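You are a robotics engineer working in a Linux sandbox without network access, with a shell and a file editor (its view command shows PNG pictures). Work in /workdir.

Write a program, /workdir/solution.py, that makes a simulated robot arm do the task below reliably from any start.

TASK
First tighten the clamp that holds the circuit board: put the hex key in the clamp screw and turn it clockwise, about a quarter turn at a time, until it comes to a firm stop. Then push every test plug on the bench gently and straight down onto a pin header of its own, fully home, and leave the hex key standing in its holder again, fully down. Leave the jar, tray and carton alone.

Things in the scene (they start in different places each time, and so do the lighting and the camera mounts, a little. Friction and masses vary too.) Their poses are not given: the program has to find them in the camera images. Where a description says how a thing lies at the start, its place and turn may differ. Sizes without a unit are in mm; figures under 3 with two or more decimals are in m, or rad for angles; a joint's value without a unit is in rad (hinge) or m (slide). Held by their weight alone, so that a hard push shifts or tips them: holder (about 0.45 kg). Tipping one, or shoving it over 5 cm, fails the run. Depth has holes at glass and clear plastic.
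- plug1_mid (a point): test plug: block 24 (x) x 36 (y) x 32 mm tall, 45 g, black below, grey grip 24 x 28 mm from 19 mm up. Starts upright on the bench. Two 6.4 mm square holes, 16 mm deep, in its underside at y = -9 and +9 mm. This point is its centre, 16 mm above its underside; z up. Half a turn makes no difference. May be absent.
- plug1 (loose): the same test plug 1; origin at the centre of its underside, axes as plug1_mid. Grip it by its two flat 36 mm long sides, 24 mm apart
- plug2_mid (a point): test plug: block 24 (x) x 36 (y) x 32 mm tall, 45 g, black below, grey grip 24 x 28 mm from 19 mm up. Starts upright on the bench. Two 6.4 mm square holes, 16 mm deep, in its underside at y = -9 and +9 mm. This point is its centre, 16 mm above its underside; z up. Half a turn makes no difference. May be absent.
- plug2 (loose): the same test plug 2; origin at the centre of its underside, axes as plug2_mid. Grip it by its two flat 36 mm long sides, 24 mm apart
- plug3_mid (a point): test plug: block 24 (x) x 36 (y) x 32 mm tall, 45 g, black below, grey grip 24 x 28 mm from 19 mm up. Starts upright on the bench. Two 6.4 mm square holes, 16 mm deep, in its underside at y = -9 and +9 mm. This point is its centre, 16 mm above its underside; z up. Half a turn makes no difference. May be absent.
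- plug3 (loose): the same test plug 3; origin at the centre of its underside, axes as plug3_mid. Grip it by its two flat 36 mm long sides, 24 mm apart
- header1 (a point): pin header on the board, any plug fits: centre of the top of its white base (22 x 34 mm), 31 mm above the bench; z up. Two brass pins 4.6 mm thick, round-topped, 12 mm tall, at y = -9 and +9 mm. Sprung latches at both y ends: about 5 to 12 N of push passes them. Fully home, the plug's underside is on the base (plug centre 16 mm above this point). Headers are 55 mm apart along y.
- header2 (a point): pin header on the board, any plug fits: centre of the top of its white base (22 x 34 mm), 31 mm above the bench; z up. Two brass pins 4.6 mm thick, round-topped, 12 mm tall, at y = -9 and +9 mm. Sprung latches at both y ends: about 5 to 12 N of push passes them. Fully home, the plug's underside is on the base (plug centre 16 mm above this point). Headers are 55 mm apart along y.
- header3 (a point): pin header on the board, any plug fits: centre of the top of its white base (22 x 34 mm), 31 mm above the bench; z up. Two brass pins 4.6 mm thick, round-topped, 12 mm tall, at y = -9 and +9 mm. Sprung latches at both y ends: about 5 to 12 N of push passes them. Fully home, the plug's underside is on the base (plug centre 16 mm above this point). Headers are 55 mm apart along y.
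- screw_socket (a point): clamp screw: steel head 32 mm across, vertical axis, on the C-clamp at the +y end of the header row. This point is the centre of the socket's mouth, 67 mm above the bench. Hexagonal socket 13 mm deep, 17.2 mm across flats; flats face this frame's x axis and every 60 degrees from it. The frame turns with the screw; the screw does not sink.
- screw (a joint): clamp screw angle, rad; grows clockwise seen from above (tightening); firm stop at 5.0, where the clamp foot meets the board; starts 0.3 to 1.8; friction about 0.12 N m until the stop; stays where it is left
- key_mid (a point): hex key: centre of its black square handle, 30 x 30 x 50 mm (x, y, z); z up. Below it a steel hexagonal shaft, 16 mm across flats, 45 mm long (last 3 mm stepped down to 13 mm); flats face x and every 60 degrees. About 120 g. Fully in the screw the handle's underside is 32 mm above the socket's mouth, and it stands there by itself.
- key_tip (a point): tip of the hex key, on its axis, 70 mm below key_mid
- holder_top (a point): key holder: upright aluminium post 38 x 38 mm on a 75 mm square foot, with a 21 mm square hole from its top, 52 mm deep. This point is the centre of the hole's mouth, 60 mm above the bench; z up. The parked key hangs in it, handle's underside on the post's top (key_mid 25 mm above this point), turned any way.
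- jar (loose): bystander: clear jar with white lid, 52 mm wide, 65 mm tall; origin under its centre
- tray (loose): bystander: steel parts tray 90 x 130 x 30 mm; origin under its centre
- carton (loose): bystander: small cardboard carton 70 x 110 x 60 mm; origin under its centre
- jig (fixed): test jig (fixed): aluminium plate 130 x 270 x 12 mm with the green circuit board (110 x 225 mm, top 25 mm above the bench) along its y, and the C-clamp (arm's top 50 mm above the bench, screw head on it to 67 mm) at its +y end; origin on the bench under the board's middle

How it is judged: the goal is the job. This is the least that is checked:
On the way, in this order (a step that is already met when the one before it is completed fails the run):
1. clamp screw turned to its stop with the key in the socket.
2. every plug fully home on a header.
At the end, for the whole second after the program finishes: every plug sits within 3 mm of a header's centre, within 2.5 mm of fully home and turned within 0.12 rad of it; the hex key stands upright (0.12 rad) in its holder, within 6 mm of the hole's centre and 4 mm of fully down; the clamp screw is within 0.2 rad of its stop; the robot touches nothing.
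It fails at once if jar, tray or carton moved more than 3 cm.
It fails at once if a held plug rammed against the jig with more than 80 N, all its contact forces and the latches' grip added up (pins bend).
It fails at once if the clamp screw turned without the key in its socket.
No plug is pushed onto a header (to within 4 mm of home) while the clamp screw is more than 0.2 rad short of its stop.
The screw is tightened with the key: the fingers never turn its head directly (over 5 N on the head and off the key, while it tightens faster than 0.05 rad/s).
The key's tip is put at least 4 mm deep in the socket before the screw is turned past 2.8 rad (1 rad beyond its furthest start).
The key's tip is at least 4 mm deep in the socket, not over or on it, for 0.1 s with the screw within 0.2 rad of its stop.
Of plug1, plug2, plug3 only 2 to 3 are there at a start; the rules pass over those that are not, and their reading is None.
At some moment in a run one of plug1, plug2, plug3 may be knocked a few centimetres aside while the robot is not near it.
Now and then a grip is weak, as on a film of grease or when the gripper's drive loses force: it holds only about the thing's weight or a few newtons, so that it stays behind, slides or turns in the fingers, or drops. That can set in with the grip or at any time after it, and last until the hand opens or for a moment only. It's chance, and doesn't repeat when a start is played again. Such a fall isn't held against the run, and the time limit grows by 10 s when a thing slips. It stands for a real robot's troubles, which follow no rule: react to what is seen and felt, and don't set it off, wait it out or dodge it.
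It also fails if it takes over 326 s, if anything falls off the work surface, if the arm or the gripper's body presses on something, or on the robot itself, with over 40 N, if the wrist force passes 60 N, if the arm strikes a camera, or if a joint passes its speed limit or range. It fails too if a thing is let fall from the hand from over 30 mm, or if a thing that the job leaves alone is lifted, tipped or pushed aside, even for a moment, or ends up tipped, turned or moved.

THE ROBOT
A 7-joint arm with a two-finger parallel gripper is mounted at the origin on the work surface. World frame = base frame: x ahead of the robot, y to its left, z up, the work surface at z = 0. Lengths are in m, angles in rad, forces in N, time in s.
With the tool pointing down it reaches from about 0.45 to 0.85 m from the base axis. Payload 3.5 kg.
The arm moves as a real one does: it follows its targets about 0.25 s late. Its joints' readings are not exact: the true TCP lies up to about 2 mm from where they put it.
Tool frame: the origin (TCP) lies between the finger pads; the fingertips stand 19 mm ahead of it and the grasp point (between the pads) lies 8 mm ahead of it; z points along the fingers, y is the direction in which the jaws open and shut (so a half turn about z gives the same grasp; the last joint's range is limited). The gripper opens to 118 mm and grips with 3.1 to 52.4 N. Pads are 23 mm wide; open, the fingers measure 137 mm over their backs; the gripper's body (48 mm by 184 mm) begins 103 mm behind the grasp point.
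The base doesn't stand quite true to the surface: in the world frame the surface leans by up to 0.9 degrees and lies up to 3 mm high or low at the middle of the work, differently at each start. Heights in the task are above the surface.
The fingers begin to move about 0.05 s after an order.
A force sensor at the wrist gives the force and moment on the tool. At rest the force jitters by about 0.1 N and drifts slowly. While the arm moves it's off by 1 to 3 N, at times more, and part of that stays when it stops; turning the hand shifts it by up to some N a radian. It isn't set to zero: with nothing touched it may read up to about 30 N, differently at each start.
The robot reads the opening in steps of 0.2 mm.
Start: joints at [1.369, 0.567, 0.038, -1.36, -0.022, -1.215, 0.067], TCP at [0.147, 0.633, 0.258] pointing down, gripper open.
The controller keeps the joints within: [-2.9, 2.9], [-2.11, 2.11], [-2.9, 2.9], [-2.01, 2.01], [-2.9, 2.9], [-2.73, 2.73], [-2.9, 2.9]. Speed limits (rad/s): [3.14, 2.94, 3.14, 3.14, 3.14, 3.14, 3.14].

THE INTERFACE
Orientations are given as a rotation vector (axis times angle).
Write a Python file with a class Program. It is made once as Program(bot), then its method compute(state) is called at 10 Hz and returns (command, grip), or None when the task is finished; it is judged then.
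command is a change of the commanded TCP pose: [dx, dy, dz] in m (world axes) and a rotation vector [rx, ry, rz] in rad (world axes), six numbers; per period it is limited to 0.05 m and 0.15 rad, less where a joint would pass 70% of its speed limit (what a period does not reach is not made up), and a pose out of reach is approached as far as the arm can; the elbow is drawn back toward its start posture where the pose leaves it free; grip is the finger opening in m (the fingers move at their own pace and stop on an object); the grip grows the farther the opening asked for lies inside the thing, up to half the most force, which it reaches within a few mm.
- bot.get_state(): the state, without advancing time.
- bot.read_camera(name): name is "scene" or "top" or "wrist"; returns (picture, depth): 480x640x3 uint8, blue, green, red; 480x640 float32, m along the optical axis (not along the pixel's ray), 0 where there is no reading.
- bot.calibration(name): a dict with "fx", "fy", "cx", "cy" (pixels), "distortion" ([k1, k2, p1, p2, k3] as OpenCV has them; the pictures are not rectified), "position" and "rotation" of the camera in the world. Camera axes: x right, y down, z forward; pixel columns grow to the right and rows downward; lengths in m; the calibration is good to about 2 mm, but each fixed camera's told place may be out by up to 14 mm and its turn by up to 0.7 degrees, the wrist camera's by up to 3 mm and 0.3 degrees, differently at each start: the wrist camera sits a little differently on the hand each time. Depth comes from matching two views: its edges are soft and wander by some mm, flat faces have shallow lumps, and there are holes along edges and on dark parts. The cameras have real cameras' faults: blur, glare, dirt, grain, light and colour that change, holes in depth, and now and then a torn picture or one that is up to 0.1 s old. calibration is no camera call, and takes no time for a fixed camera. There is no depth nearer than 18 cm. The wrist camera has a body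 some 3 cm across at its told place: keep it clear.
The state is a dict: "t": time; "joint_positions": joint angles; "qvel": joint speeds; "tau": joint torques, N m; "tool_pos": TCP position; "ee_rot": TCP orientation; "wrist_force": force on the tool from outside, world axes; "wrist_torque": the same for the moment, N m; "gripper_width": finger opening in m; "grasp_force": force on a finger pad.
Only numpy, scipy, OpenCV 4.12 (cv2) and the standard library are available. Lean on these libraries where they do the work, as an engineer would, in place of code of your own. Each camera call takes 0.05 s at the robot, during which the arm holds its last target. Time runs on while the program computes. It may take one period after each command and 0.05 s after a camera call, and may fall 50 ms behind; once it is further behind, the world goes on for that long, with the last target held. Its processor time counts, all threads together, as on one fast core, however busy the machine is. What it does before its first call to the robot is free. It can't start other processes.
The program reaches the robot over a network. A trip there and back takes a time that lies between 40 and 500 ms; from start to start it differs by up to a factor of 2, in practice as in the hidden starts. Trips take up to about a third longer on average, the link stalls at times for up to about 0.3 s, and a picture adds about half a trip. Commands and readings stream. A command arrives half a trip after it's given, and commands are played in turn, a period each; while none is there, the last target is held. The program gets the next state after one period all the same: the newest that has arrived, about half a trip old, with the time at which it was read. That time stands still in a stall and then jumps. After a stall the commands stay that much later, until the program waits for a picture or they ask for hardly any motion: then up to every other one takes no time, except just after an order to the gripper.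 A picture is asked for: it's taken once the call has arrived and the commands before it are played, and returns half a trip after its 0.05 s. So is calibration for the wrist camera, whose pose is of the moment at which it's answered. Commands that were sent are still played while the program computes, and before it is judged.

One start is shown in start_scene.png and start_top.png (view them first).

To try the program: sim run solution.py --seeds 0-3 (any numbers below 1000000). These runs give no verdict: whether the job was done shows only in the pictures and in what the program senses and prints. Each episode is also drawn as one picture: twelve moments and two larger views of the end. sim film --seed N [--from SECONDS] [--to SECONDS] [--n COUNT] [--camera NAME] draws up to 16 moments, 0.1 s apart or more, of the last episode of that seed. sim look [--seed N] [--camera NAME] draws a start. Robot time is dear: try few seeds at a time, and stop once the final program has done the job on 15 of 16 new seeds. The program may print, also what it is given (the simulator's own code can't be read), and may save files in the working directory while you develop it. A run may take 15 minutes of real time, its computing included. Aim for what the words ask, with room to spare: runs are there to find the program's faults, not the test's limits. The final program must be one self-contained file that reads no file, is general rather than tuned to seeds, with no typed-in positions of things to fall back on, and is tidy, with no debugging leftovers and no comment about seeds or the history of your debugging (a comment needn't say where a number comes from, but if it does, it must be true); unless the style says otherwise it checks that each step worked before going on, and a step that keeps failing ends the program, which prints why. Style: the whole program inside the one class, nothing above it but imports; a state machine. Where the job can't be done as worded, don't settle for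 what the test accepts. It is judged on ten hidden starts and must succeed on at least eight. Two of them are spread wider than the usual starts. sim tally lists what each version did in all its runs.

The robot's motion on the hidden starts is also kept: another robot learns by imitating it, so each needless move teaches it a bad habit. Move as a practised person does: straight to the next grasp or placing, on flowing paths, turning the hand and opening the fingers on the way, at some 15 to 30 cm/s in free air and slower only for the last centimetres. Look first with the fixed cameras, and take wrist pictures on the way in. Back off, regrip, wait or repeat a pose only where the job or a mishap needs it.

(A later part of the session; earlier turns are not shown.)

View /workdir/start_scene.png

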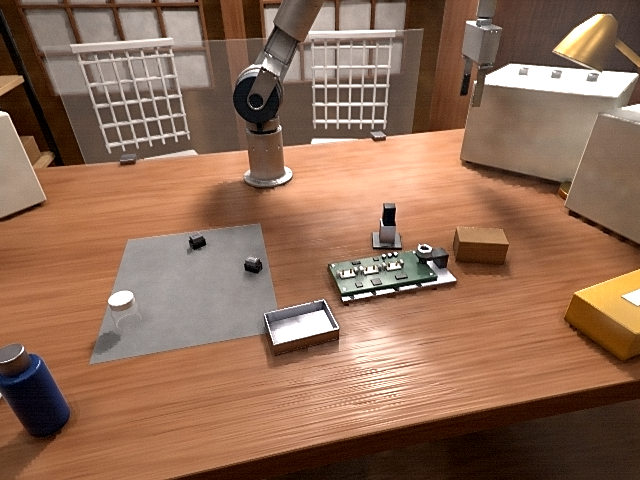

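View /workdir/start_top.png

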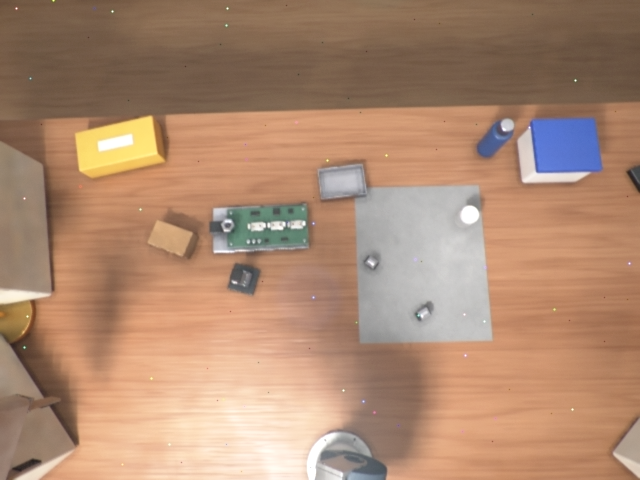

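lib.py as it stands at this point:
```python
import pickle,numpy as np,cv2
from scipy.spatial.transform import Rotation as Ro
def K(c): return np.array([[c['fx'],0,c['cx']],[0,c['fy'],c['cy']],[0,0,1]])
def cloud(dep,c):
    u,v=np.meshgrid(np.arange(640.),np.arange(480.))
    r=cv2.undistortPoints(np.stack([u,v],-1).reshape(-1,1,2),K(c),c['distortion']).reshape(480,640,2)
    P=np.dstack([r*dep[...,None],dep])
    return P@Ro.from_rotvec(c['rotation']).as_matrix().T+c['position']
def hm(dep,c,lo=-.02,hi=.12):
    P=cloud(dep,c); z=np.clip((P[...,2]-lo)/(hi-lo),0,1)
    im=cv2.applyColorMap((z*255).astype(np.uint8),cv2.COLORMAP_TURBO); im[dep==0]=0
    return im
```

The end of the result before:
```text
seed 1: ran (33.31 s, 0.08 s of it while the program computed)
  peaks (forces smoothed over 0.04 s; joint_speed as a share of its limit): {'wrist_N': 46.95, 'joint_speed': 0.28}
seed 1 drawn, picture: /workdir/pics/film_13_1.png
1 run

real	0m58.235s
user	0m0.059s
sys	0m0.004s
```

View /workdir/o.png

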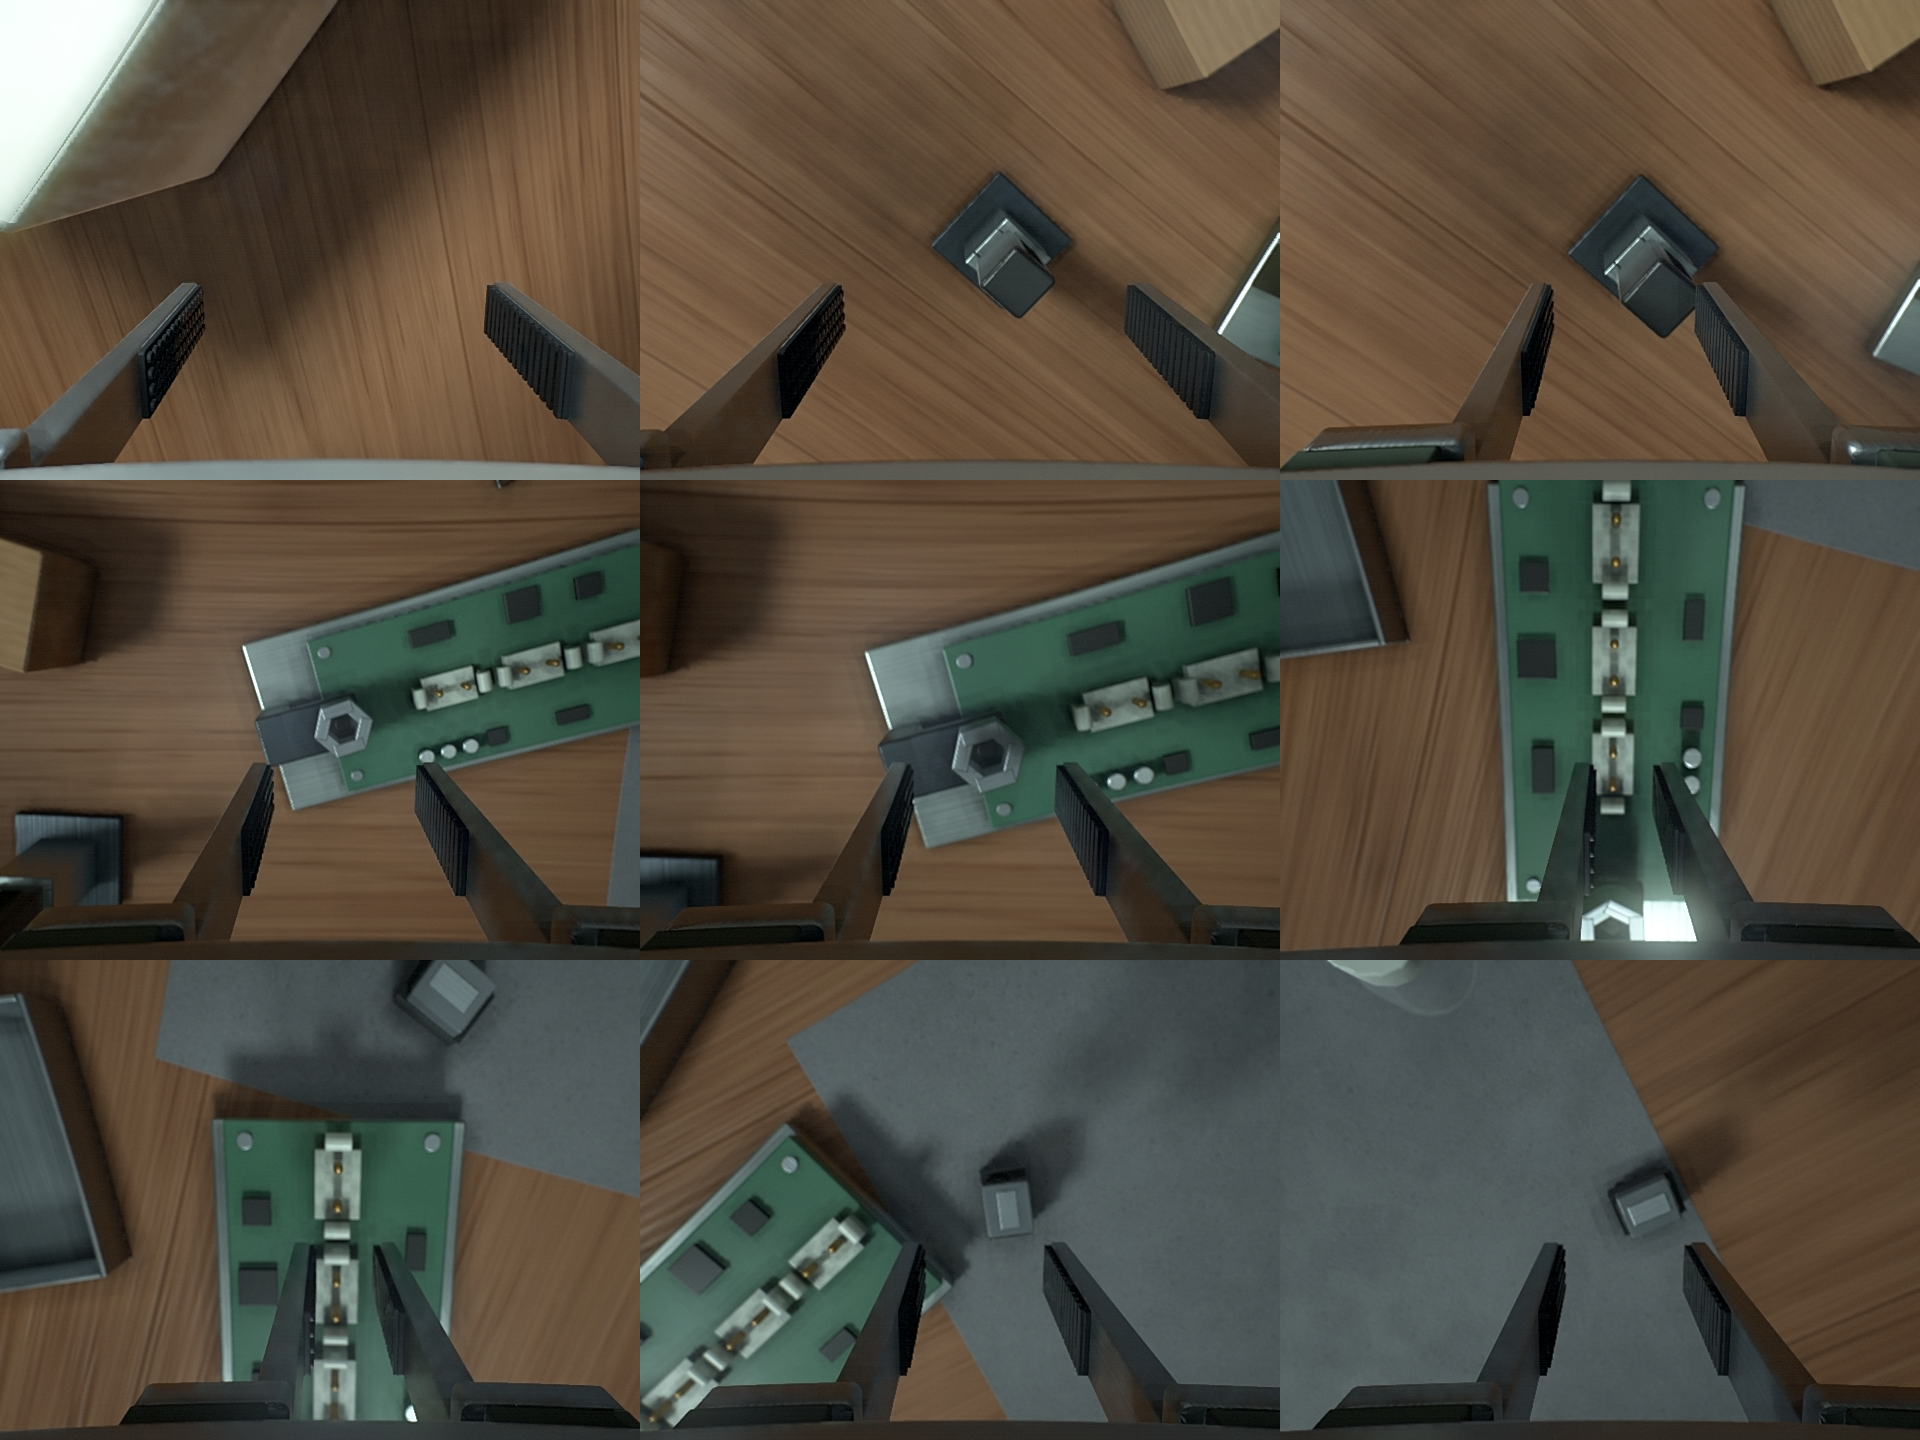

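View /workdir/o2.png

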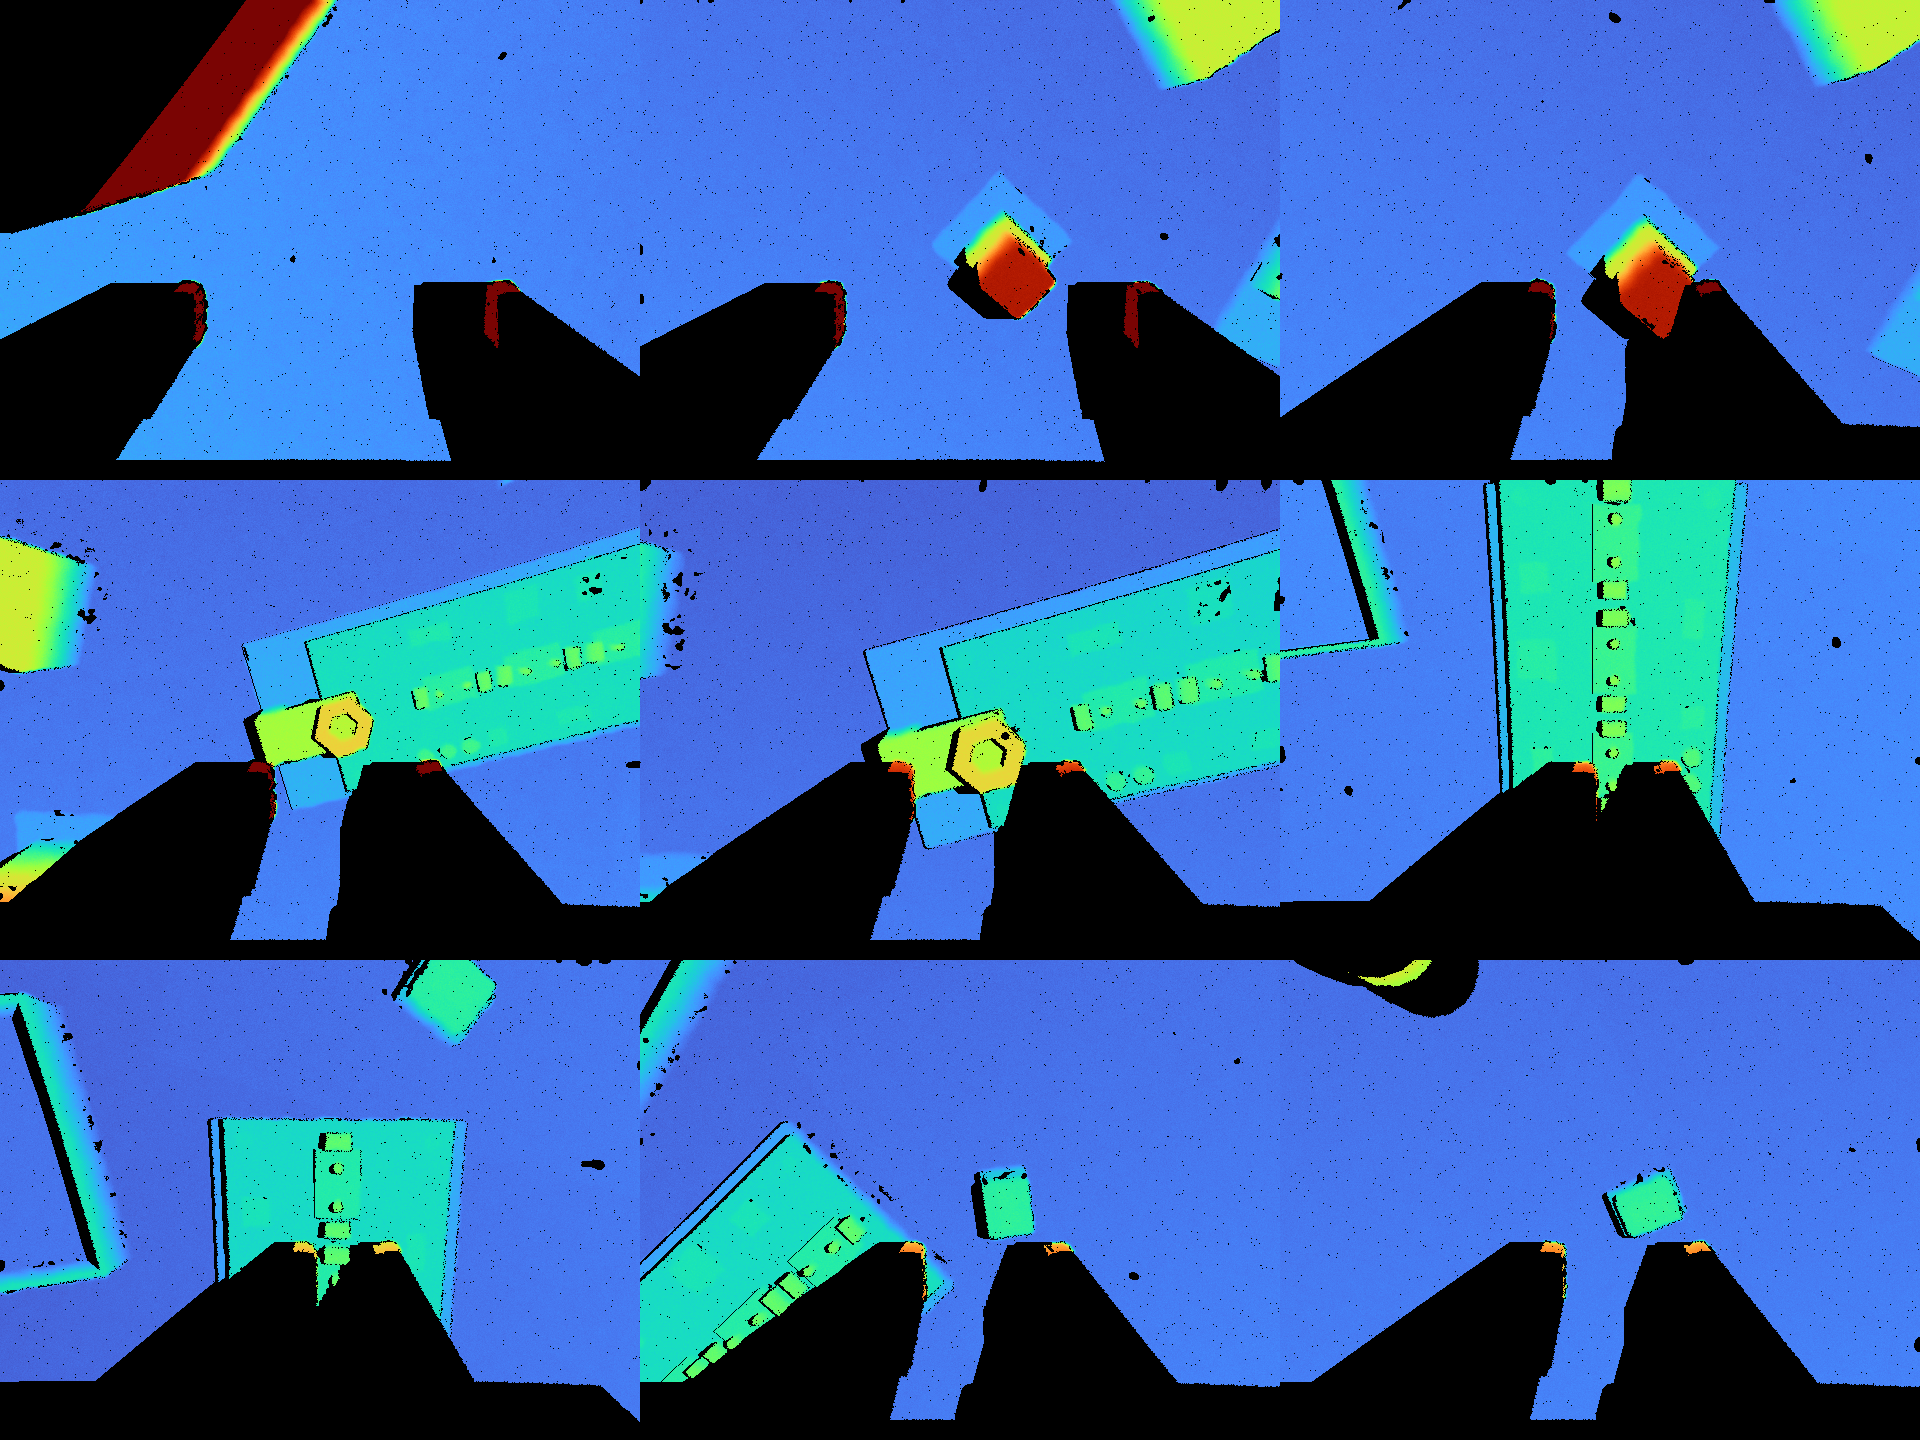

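```bash
cd /workdir; cat > v2.py <<'E'
from lib import *
np.set_printoptions(precision=2,suppress=True,linewidth=200)
log,pics=pickle.load(open(f'd/p0.pkl','rb'))
for p in pics[2:]:
    st=p[3]; print(p[0],st['t'],(st['tool_pos']-p[4])*1000,np.degrees((Ro.from_rotvec(st['ee_rot'])*(Ro.from_euler('z',p[5])*Ro.from_euler('x',np.pi)).inv()).as_rotvec()),st['wrist_force'],st['wrist_torque'],st['joint_positions'],st['gripper_width'])
for st,p,r,g in log[:32]+log[-95:]:
    print(round(st['t'],2),p*1000,(st['tool_pos']-p)*1000,st['wrist_force'],st['wrist_torque'],round(st['gripper_width']*1000,1),round(st['grasp_force'],1))
z=lambda i,x,y:cv2.resize(pics[i][1][0][y-60:y+60,x-80:x+80],None,fx=4,fy=4,interpolation=cv2.INTER_CUBIC)
zd=lambda i,x,y,lo,hi:cv2.resize(hm(pics[i][1][1],pics[i][2],lo,hi)[y-60:y+60,x-80:x+80],None,fx=4,fy=4,interpolation=cv2.INTER_NEAREST)
cv2.imwrite('o.png',np.vstack([np.hstack([z(5,345,275),z(7,338,220),z(8,368,245)]),np.hstack([zd(5,345,275,.02,.07),zd(7,338,220,.015,.05),zd(8,368,245,-.005,.04)]),np.hstack([z(1,180,335),z(1,520,335),z(2,370,265)])]))
E
python3 v2.py
```

View /workdir/o.png

```text
key 3.9917 [0.77 0.96 0.04] [ 0.05 -0.05 -0.  ] [ 0.38 -7.85 -3.7 ] [-0.07  0.05 -0.14] [ 0.8   0.59 -0.12 -1.59  0.08 -0.96 -0.01] 0.117975
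key2 5.4 [0.11 0.19 0.38] [ 0.02 -0.04 -0.01] [ 0.58 -8.07 -3.4 ] [-0.06  0.05 -0.12] [ 0.78  0.61 -0.09 -1.63  0.06 -0.91  0.  ] 0.06006
screw 7.9083 [1.08 0.72 0.05] [-0.01 -0.03 -0.01] [-0.13 -8.   -3.34] [-0.01  0.06 -0.13] [ 0.41  0.62 -0.16 -1.55  0.11 -0.99  0.22] 0.06006
screw2 9.4167 [0.03 0.17 0.31] [-0.02 -0.04 -0.01] [-0.19 -7.65 -3.6 ] [-0.03  0.06 -0.12] [ 0.37  0.67 -0.1  -1.61  0.09 -0.86  0.23] 0.06006
head 12.225 [1.72 0.74 1.72] [-0.04 -0.07  0.03] [-0.46 -6.27 -3.18] [ 0.03  0.01 -0.  ] [ 0.32  0.74 -0.25 -1.56  0.22 -0.87  1.29] 0.023985
head2 13.8333 [ 1.54  0.61 -0.57] [-0.09 -0.01  0.07] [ 0.03 -6.5  -4.17] [ 0.04  0.01 -0.01] [ 0.14  0.76 -0.15 -1.54  0.14 -0.85  1.24] 0.023985
plug 16.0417 [-0.22 -1.06  1.  ] [-0.06 -0.1  -0.02] [-0.7  -7.66 -3.87] [ 0.    0.05 -0.1 ] [-0.16  0.68  0.06 -1.64 -0.06 -0.82  0.43] 0.04992
plug 18.6583 [1.31 1.4  0.58] [ 0.02 -0.12  0.16] [-0.17 -7.35 -3.63] [ 0.01  0.03 -0.08] [-0.61  0.71  0.04 -1.57 -0.04 -0.86 -0.05] 0.04992
0.0 [148.93 631.5  256.31] [-1.63  1.33  0.44] [ 1.23 -7.98 -3.6 ] [-0.09  0.01 -0.08] 118.0 0.0
0.78 [153.63 627.67 255.04] [-6.35  5.21  2.47] [ 1.21 -7.92 -3.51] [-0.1   0.03 -0.08] 118.0 0.0
0.88 [161.12 621.56 253.02] [-13.82  11.29   4.45] [ 1.2  -7.88 -3.6 ] [-0.1   0.02 -0.08] 118.0 0.0
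0.98 [171.12 613.41 250.32] [-23.81  19.45   7.18] [ 1.16 -7.9  -3.57] [-0.09  0.03 -0.09] 118.0 0.0
1.08 [183.36 603.44 247.02] [-36.04  29.43  11.02] [ 0.99 -7.89 -3.52] [-0.09  0.01 -0.1 ] 118.0 0.0
1.18 [197.55 591.88 243.2 ] [-48.42  40.68  15.24] [ 0.07 -7.33 -3.62] [-0.05  0.06 -0.08] 118.0 0.0
1.28 [213.42 578.95 238.92] [-58.26  48.13  17.26] [ 1.26 -7.16 -3.18] [-0.09  0.05 -0.09] 118.0 0.0
1.38 [230.68 564.88 234.26] [-66.43  54.84  19.17] [ 2.06 -7.08 -2.93] [-0.09  0.03 -0.09] 118.0 0.0
1.48 [249.06 549.91 229.3 ] [-74.8   61.83  21.36] [ 1.68 -6.74 -3.34] [-0.08  0.03 -0.08] 118.0 0.0
1.57 [268.28 534.25 224.12] [-82.66  68.4   23.5 ] [ 0.76 -7.06 -4.02] [-0.08  0.03 -0.09] 118.0 0.0
1.68 [288.06 518.13 218.78] [-86.3   71.53  24.43] [ 0.44 -7.56 -3.55] [-0.08  0.04 -0.1 ] 118.0 0.0
1.78 [308.11 501.79 213.37] [-90.68  75.18  25.54] [-0.19 -7.05 -2.79] [-0.08  0.04 -0.09] 118.0 0.0
1.88 [328.17 485.45 207.97] [-93.52  77.68  26.35] [ 0.18 -6.65 -1.78] [-0.08  0.05 -0.1 ] 118.0 0.0
1.98 [347.94 469.34 202.63] [-95.01  79.03  26.71] [ 0.28 -7.8  -3.11] [-0.08  0.05 -0.1 ] 118.0 0.0
2.08 [367.16 453.68 197.45] [-95.16  79.24  26.74] [ 2.35 -6.57 -3.55] [-0.09  0.04 -0.11] 118.0 0.0
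2.18 [385.54 438.71 192.49] [-93.98  78.33  26.47] [ 2.3  -6.72 -4.22] [-0.08  0.04 -0.11] 118.0 0.0
2.27 [402.81 424.64 187.83] [-93.09  77.61  26.94] [ 2.7  -7.36 -2.48] [-0.08  0.04 -0.12] 118.0 0.0
2.38 [418.67 411.71 183.55] [-89.1   74.59  27.69] [ 0.99 -7.39 -2.47] [-0.07  0.04 -0.1 ] 118.0 0.0
2.48 [432.86 400.15 179.73] [-82.01  69.09  27.52] [ 1.97 -7.92 -4.16] [-0.08  0.04 -0.13] 118.0 0.0
2.58 [445.1  390.18 176.43] [-76.92  64.83  26.27] [ 1.11 -6.49 -4.27] [-0.09  0.04 -0.11] 118.0 0.0
2.68 [455.11 382.02 173.73] [-67.47  56.89  23.52] [ 0.82 -9.26 -2.62] [-0.09  0.05 -0.12] 118.0 0.0
2.77 [462.6  375.92 171.71] [-59.43  50.16  21.31] [ 0.3  -8.02 -1.96] [-0.07  0.03 -0.12] 118.0 0.0
2.88 [467.3  372.09 170.44] [-47.83  39.46  17.55] [ 0.24 -7.43 -3.27] [-0.09  0.04 -0.13] 118.0 0.0
2.98 [468.93 370.76 170.  ] [-37.79  29.28  13.41] [-0.51 -8.18 -3.86] [-0.08  0.04 -0.12] 118.0 0.0
3.08 [468.93 370.76 170.  ] [-26.49  17.68   7.52] [ 0.18 -8.61 -4.95] [-0.1   0.05 -0.12] 118.0 0.0
3.17 [468.93 370.76 170.  ] [-17.06  11.29   4.71] [ 1.09 -8.68 -3.81] [-0.08  0.04 -0.13] 118.0 0.0
3.28 [468.93 370.76 170.  ] [-8.34  5.18  2.8 ] [ 1.27 -7.78 -4.17] [-0.07  0.03 -0.14] 118.0 0.0
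3.38 [468.93 370.76 170.  ] [-3.2   1.06  1.94] [ 0.68 -8.92 -3.94] [-0.08  0.03 -0.13] 118.0 0.0
3.48 [468.93 370.76 170.  ] [-0.97 -0.69  1.56] [ 1.09 -8.31 -3.5 ] [-0.08  0.03 -0.13] 118.0 0.0
3.58 [468.93 370.76 167.4 ] [-0.81  0.25  3.64] [ 0.61 -7.92 -4.1 ] [-0.06  0.06 -0.12] 118.0 0.0
4.09 [468.93 370.76 161.2 ] [0.88 0.97 8.81] [ 0.5  -7.72 -3.84] [-0.07  0.07 -0.12] 118.0 0.0
4.19 [468.93 370.76 153.8 ] [ 0.93  0.97 16.17] [ 0.44 -7.89 -3.73] [-0.06  0.05 -0.12] 117.6 0.0
22.36 [473.    70.24  35.  ] [0.37 0.3  1.75] [-0.06 -7.95 -3.4 ] [-0.02  0.06 -0.12] 0.4 0.0
22.46 [473.    70.24  35.  ] [0.37 0.29 1.39] [ 0.11 -7.99 -3.45] [-0.03  0.07 -0.13] 0.4 0.0
22.56 [473.    70.24  34.7 ] [0.29 0.23 1.43] [ 0.11 -7.89 -3.25] [-0.03  0.06 -0.12] 0.4 0.0
22.65 [473.    70.24  34.4 ] [0.25 0.25 1.58] [-0.26 -7.89 -3.3 ] [-0.03  0.05 -0.13] 0.4 0.0
22.76 [473.    70.24  34.1 ] [0.22 0.24 1.79] [-0.06 -7.83 -3.25] [-0.02  0.06 -0.13] 0.4 0.0
22.86 [473.    70.24  33.8 ] [0.23 0.23 2.02] [ 0.05 -7.63 -3.17] [-0.03  0.05 -0.12] 0.4 0.0
22.96 [473.    70.24  33.5 ] [0.18 0.22 2.14] [-0.03 -7.57 -3.12] [-0.02  0.05 -0.13] 0.4 0.0
23.06 [473.    70.24  33.2 ] [0.19 0.22 2.19] [-0.21 -7.54 -3.29] [-0.02  0.06 -0.13] 0.4 0.0
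23.16 [473.    70.24  32.9 ] [0.16 0.23 2.18] [-0.02 -7.79 -3.27] [-0.03  0.05 -0.12] 0.4 0.0
23.25 [473.    70.24  32.6 ] [0.15 0.24 2.24] [-0.09 -7.75 -3.3 ] [-0.03  0.06 -0.12] 0.4 0.0
23.36 [473.    70.24  32.3 ] [0.16 0.22 2.21] [-0.19 -7.69 -3.21] [-0.03  0.06 -0.13] 0.4 0.0
23.46 [473.    70.24  32.  ] [0.13 0.22 2.2 ] [-0.08 -7.65 -3.35] [-0.03  0.06 -0.12] 0.4 0.0
23.56 [473.    70.24  31.7 ] [0.14 0.2  2.21] [-0.15 -7.59 -3.42] [-0.02  0.05 -0.11] 0.4 0.0
23.66 [473.    70.24  31.4 ] [0.17 0.25 2.23] [-0.11 -7.89 -3.41] [-0.02  0.06 -0.13] 0.4 0.0
23.76 [473.    70.24  31.1 ] [0.14 0.23 2.23] [ 0.05 -7.7  -3.36] [-0.02  0.05 -0.12] 0.4 0.0
23.86 [473.    70.24  30.8 ] [0.15 0.22 2.22] [-0.09 -7.73 -3.39] [-0.02  0.06 -0.12] 0.4 0.0
23.95 [473.    70.24  30.5 ] [0.16 0.21 2.24] [ 0.11 -7.47 -3.46] [-0.02  0.06 -0.13] 0.4 0.0
24.05 [473.    70.24  30.2 ] [0.14 0.22 2.24] [-0.04 -7.69 -3.55] [-0.01  0.06 -0.14] 0.4 0.0
24.15 [473.    70.24  29.9 ] [0.16 0.24 2.26] [-0.12 -7.8  -3.49] [-0.01  0.07 -0.13] 0.4 0.0
24.25 [473.    70.24  29.6 ] [0.15 0.22 2.25] [ 0.02 -7.82 -3.21] [-0.02  0.06 -0.13] 0.4 0.0
24.36 [473.    70.24  29.3 ] [0.12 0.24 2.22] [-0.09 -7.96 -3.6 ] [-0.03  0.06 -0.12] 0.4 0.0
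24.46 [473.    70.24  29.  ] [0.13 0.21 2.21] [-0.14 -7.81 -3.39] [-0.03  0.06 -0.12] 0.4 0.0
24.55 [473.    70.24  28.7 ] [0.13 0.23 2.23] [ 0.01 -7.75 -3.73] [-0.02  0.06 -0.12] 0.4 0.0
24.66 [473.    70.24  28.4 ] [0.17 0.22 2.22] [-0.02 -7.65 -3.7 ] [-0.02  0.05 -0.12] 0.4 0.0
24.75 [473.    70.24  28.1 ] [0.15 0.21 2.25] [ 0.15 -7.53 -3.78] [-0.03  0.06 -0.13] 0.4 0.0
24.85 [473.    70.24  27.8 ] [0.15 0.21 2.25] [ 0.1  -7.87 -3.38] [-0.02  0.07 -0.12] 0.4 0.0
24.96 [473.    70.24  27.5 ] [0.14 0.22 2.22] [ 0.2  -7.76 -3.59] [-0.02  0.06 -0.12] 0.4 0.0
25.06 [473.    70.24  27.2 ] [0.17 0.24 2.24] [-0.01 -7.75 -3.58] [-0.03  0.06 -0.12] 0.4 0.0
25.16 [473.    70.24  26.9 ] [0.13 0.24 2.22] [ 0.24 -7.73 -3.44] [-0.03  0.06 -0.13] 0.4 0.0
25.26 [473.    70.24  26.6 ] [0.13 0.24 2.22] [ 0.12 -7.74 -3.29] [-0.01  0.06 -0.12] 0.4 0.0
25.36 [473.    70.24  26.3 ] [0.15 0.2  2.22] [ 0.06 -7.58 -3.54] [-0.01  0.06 -0.12] 0.4 0.0
25.46 [473.    70.24  26.  ] [0.16 0.22 2.22] [-0.02 -7.82 -3.48] [-0.03  0.05 -0.13] 0.4 0.0
25.55 [473.    70.24  25.7 ] [0.15 0.2  2.24] [ 0.1  -7.88 -3.83] [-0.03  0.06 -0.11] 0.4 0.0
25.66 [473.    70.24  25.4 ] [0.14 0.22 2.22] [ 0.03 -7.82 -3.57] [-0.02  0.06 -0.12] 0.4 0.0
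25.76 [473.    70.24  25.1 ] [0.15 0.23 2.23] [ 0.11 -7.78 -3.52] [-0.03  0.06 -0.13] 0.4 0.0
25.86 [473.    70.24  24.8 ] [0.15 0.22 2.23] [ 0.11 -7.59 -3.49] [-0.03  0.06 -0.12] 0.4 0.0
25.95 [473.    70.24  24.5 ] [0.18 0.22 2.25] [ 0.17 -7.53 -3.28] [-0.02  0.06 -0.13] 0.4 0.0
26.06 [473.    70.24  24.2 ] [0.12 0.26 2.21] [ 0.58 -7.92 -3.52] [-0.02  0.06 -0.13] 0.4 0.0
26.15 [473.    70.24  23.9 ] [0.14 0.25 2.25] [ 0.01 -7.93 -3.76] [-0.02  0.06 -0.13] 0.4 0.0
26.26 [473.    70.24  23.6 ] [0.15 0.22 2.23] [ 0.21 -7.8  -3.72] [-0.03  0.06 -0.11] 0.4 0.0
26.36 [473.    70.24  23.3 ] [0.18 0.22 2.23] [ 0.14 -7.78 -3.76] [-0.02  0.05 -0.11] 0.4 0.0
26.46 [473.    70.24  23.  ] [0.18 0.24 2.25] [ 0.05 -7.82 -3.64] [-0.02  0.06 -0.12] 0.4 0.0
26.55 [473.    70.24  22.7 ] [0.17 0.23 2.25] [-0.09 -8.09 -3.72] [-0.03  0.06 -0.12] 0.4 0.0
26.64 [473.    70.24  22.4 ] [0.14 0.26 2.27] [ 0.06 -7.89 -3.47] [-0.02  0.05 -0.13] 0.4 0.0
26.75 [473.    70.24  22.1 ] [0.14 0.23 2.25] [-0.15 -8.01 -3.58] [-0.03  0.06 -0.13] 0.4 0.0
26.85 [473.    70.24  21.8 ] [0.17 0.22 2.25] [-0.19 -7.95 -3.37] [-0.02  0.06 -0.13] 0.4 0.0
26.96 [473.    70.24  21.5 ] [0.15 0.25 2.23] [-0.1  -7.91 -3.43] [-0.02  0.06 -0.12] 0.4 0.0
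27.05 [473.    70.24  21.2 ] [0.16 0.22 2.24] [-0.11 -7.72 -3.36] [-0.03  0.06 -0.13] 0.4 0.0
27.16 [473.    70.24  20.9 ] [0.14 0.22 2.23] [ 0.17 -7.96 -3.56] [-0.03  0.07 -0.13] 0.4 0.0
27.24 [473.    70.24  20.6 ] [0.15 0.23 2.27] [-0.01 -7.82 -3.42] [-0.02  0.06 -0.13] 0.4 0.0
27.36 [473.    70.24  20.3 ] [0.14 0.22 2.22] [-0.08 -8.03 -3.67] [-0.03  0.05 -0.13] 0.4 0.0
27.46 [473.    70.24  20.  ] [0.15 0.22 2.22] [-0.22 -7.91 -3.81] [-0.03  0.07 -0.14] 0.4 0.0
27.56 [473.    70.24  19.7 ] [0.16 0.2  2.23] [ 0.07 -7.99 -3.65] [-0.03  0.06 -0.12] 0.4 0.0
27.66 [473.    70.24  19.4 ] [0.14 0.24 2.23] [-0.14 -8.08 -3.73] [-0.02  0.05 -0.13] 0.4 0.0
27.76 [473.    70.24  19.1 ] [0.15 0.22 2.23] [-0.21 -7.99 -3.5 ] [-0.03  0.05 -0.12] 0.4 0.0
27.86 [473.    70.24  18.8 ] [0.15 0.22 2.23] [-0.02 -7.77 -3.45] [-0.02  0.07 -0.12] 0.4 0.0
27.96 [473.    70.24  18.5 ] [0.17 0.23 2.23] [-0.03 -7.69 -3.33] [-0.02  0.06 -0.13] 0.4 0.0
28.06 [473.    70.24  18.2 ] [0.16 0.23 2.23] [ 0.01 -7.72 -3.52] [-0.03  0.06 -0.13] 0.4 0.0
28.15 [473.    70.24  17.9 ] [0.15 0.22 2.24] [ 0.21 -7.54 -3.41] [-0.02  0.05 -0.13] 0.4 0.0
28.25 [473.    70.24  17.6 ] [0.17 0.24 2.32] [-0.08 -7.36  1.46] [ 0.1   0.15 -0.13] 0.4 2.6
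28.36 [473.    70.24  17.6 ] [0.15 0.18 2.27] [-0.44 -6.94  5.83] [ 0.18  0.29 -0.12] 0.4 4.7
28.45 [473.    70.24  17.6 ] [0.18 0.19 2.24] [-0.94 -6.51 10.79] [ 0.28  0.4  -0.13] 0.4 7.2
28.56 [473.    70.24  17.6 ] [0.14 0.22 2.2 ] [-1.38 -6.15 16.09] [ 0.38  0.54 -0.14] 0.4 9.8
28.66 [473.    70.24  17.6 ] [0.13 0.2  2.15] [-1.78 -5.7  19.94] [ 0.47  0.65 -0.15] 0.4 11.8
28.76 [473.    70.24  17.6 ] [0.15 0.21 2.16] [-2.03 -5.59 21.63] [ 0.48  0.7  -0.12] 0.4 12.6
28.86 [473.    70.24  17.6 ] [0.14 0.2  2.15] [-2.14 -5.56 22.52] [ 0.49  0.73 -0.14] 0.4 13.0
28.96 [473.    70.24  17.6 ] [0.14 0.22 2.16] [-2.13 -5.49 22.87] [ 0.5   0.74 -0.14] 0.4 13.2
29.06 [473.    70.24  17.6 ] [0.13 0.21 2.15] [-2.28 -5.49 22.88] [ 0.49  0.76 -0.13] 0.4 13.3
29.16 [473.    70.24  17.6 ] [0.14 0.22 2.16] [-2.16 -5.43 22.95] [ 0.51  0.75 -0.14] 0.4 13.3
29.26 [473.    70.24  17.6 ] [0.15 0.19 2.15] [-2.25 -5.57 23.03] [ 0.49  0.76 -0.14] 0.4 13.3
29.36 [473.3   70.24  17.6 ] [-0.15  0.21  2.16] [-2.21 -5.57 22.98] [ 0.51  0.75 -0.13] 0.4 13.3
29.45 [473.6   70.24  17.6 ] [-0.45  0.2   2.15] [-2.19 -5.46 23.06] [ 0.49  0.76 -0.14] 0.4 13.3
29.55 [473.9   70.24  17.6 ] [-0.74  0.21  2.16] [-2.25 -5.42 23.13] [ 0.5   0.75 -0.14] 0.4 13.3
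29.66 [474.2   70.24  17.6 ] [-1.05  0.21  2.15] [-2.15 -5.47 23.08] [ 0.51  0.76 -0.14] 0.4 13.3
29.75 [474.5   70.24  17.6 ] [-1.36  0.18  2.14] [-2.15 -5.48 23.13] [ 0.5   0.76 -0.14] 0.4 13.3
29.86 [474.8   70.24  17.6 ] [-1.64  0.22  2.15] [-2.16 -5.43 23.16] [ 0.5   0.74 -0.13] 0.4 13.3
29.96 [475.1   70.24  17.6 ] [-1.95  0.22  2.15] [-2.22 -5.45 23.07] [ 0.51  0.76 -0.13] 0.4 13.3
30.05 [475.4   70.24  17.6 ] [-2.27  0.18  2.1 ] [-3.   -4.33 33.48] [ 0.77  0.95 -0.14] 0.4 18.5
30.15 [475.4   70.24  17.6 ] [-2.26  0.22  2.1 ] [-3.01 -4.29 33.56] [ 0.79  0.94 -0.14] 0.4 18.5
30.26 [475.4   70.24  17.6 ] [-2.27  0.2   2.1 ] [-3.04 -4.35 33.43] [ 0.79  0.94 -0.14] 0.4 18.5
30.36 [475.4   70.24  17.6 ] [-2.27  0.2   2.09] [-2.95 -4.22 33.39] [ 0.78  0.94 -0.12] 0.4 18.5
30.46 [475.4   70.24  17.6 ] [-2.28  0.19  2.1 ] [-2.98 -4.24 33.42] [ 0.79  0.94 -0.13] 0.4 18.5
30.55 [475.4   70.24  17.6 ] [-2.24  0.2   2.05] [-3.6  -3.   43.06] [ 1.04  1.11 -0.13] 0.4 23.2
30.66 [475.4   70.24  17.6 ] [-2.26  0.17  2.05] [-3.57 -3.1  42.97] [ 1.05  1.13 -0.12] 0.4 23.3
30.74 [475.4   70.24  17.6 ] [-2.25  0.2   2.05] [-3.66 -3.02 43.04] [ 1.05  1.12 -0.14] 0.4 23.3
30.85 [475.4   70.24  17.6 ] [-2.29  0.19  2.03] [-3.66 -3.1  43.04] [ 1.04  1.12 -0.14] 0.4 23.3
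30.96 [475.4   70.24  17.6 ] [-2.26  0.17  2.06] [-3.55 -3.04 43.  ] [ 1.05  1.12 -0.13] 0.4 23.3
31.06 [475.4   70.24  17.6 ] [-2.27  0.21  2.05] [-3.65 -3.1  43.05] [ 1.04  1.12 -0.15] 0.4 23.3
31.15 [475.27  70.24  21.61] [-2.15  0.21 -1.97] [-3.62 -2.94 43.  ] [ 1.05  1.12 -0.13] 0.4 23.3
31.25 [474.93  70.24  31.95] [ -1.79   0.17 -12.3 ] [-3.53 -2.98 42.99] [ 1.05  1.13 -0.14] 0.4 23.3
31.36 [474.46  70.24  46.1 ] [ -1.31   0.18 -26.43] [-3.63 -3.11 43.05] [ 1.04  1.13 -0.14] 0.4 23.3
31.46 [473.95  70.24  61.5 ] [ -0.78   0.18 -41.84] [-6.26 -1.87 41.04] [ 1.29  1.71 -0.13] 0.4 22.2
31.56 [473.48  70.24  75.65] [ -0.34   0.19 -55.85] [ 0.67 -2.98 14.49] [ 1.06  0.08 -0.15] 0.4 9.0
31.66 [473.14  70.24  85.99] [ -2.7   -0.33 -63.64] [ 0.74 -8.48 -4.96] [-0.03  0.05 -0.12] 0.4 0.0
31.76 [473.    70.24  90.  ] [ -2.8   -0.76 -57.35] [-0.15 -8.16 -3.44] [-0.02  0.06 -0.13] 0.4 0.0
```

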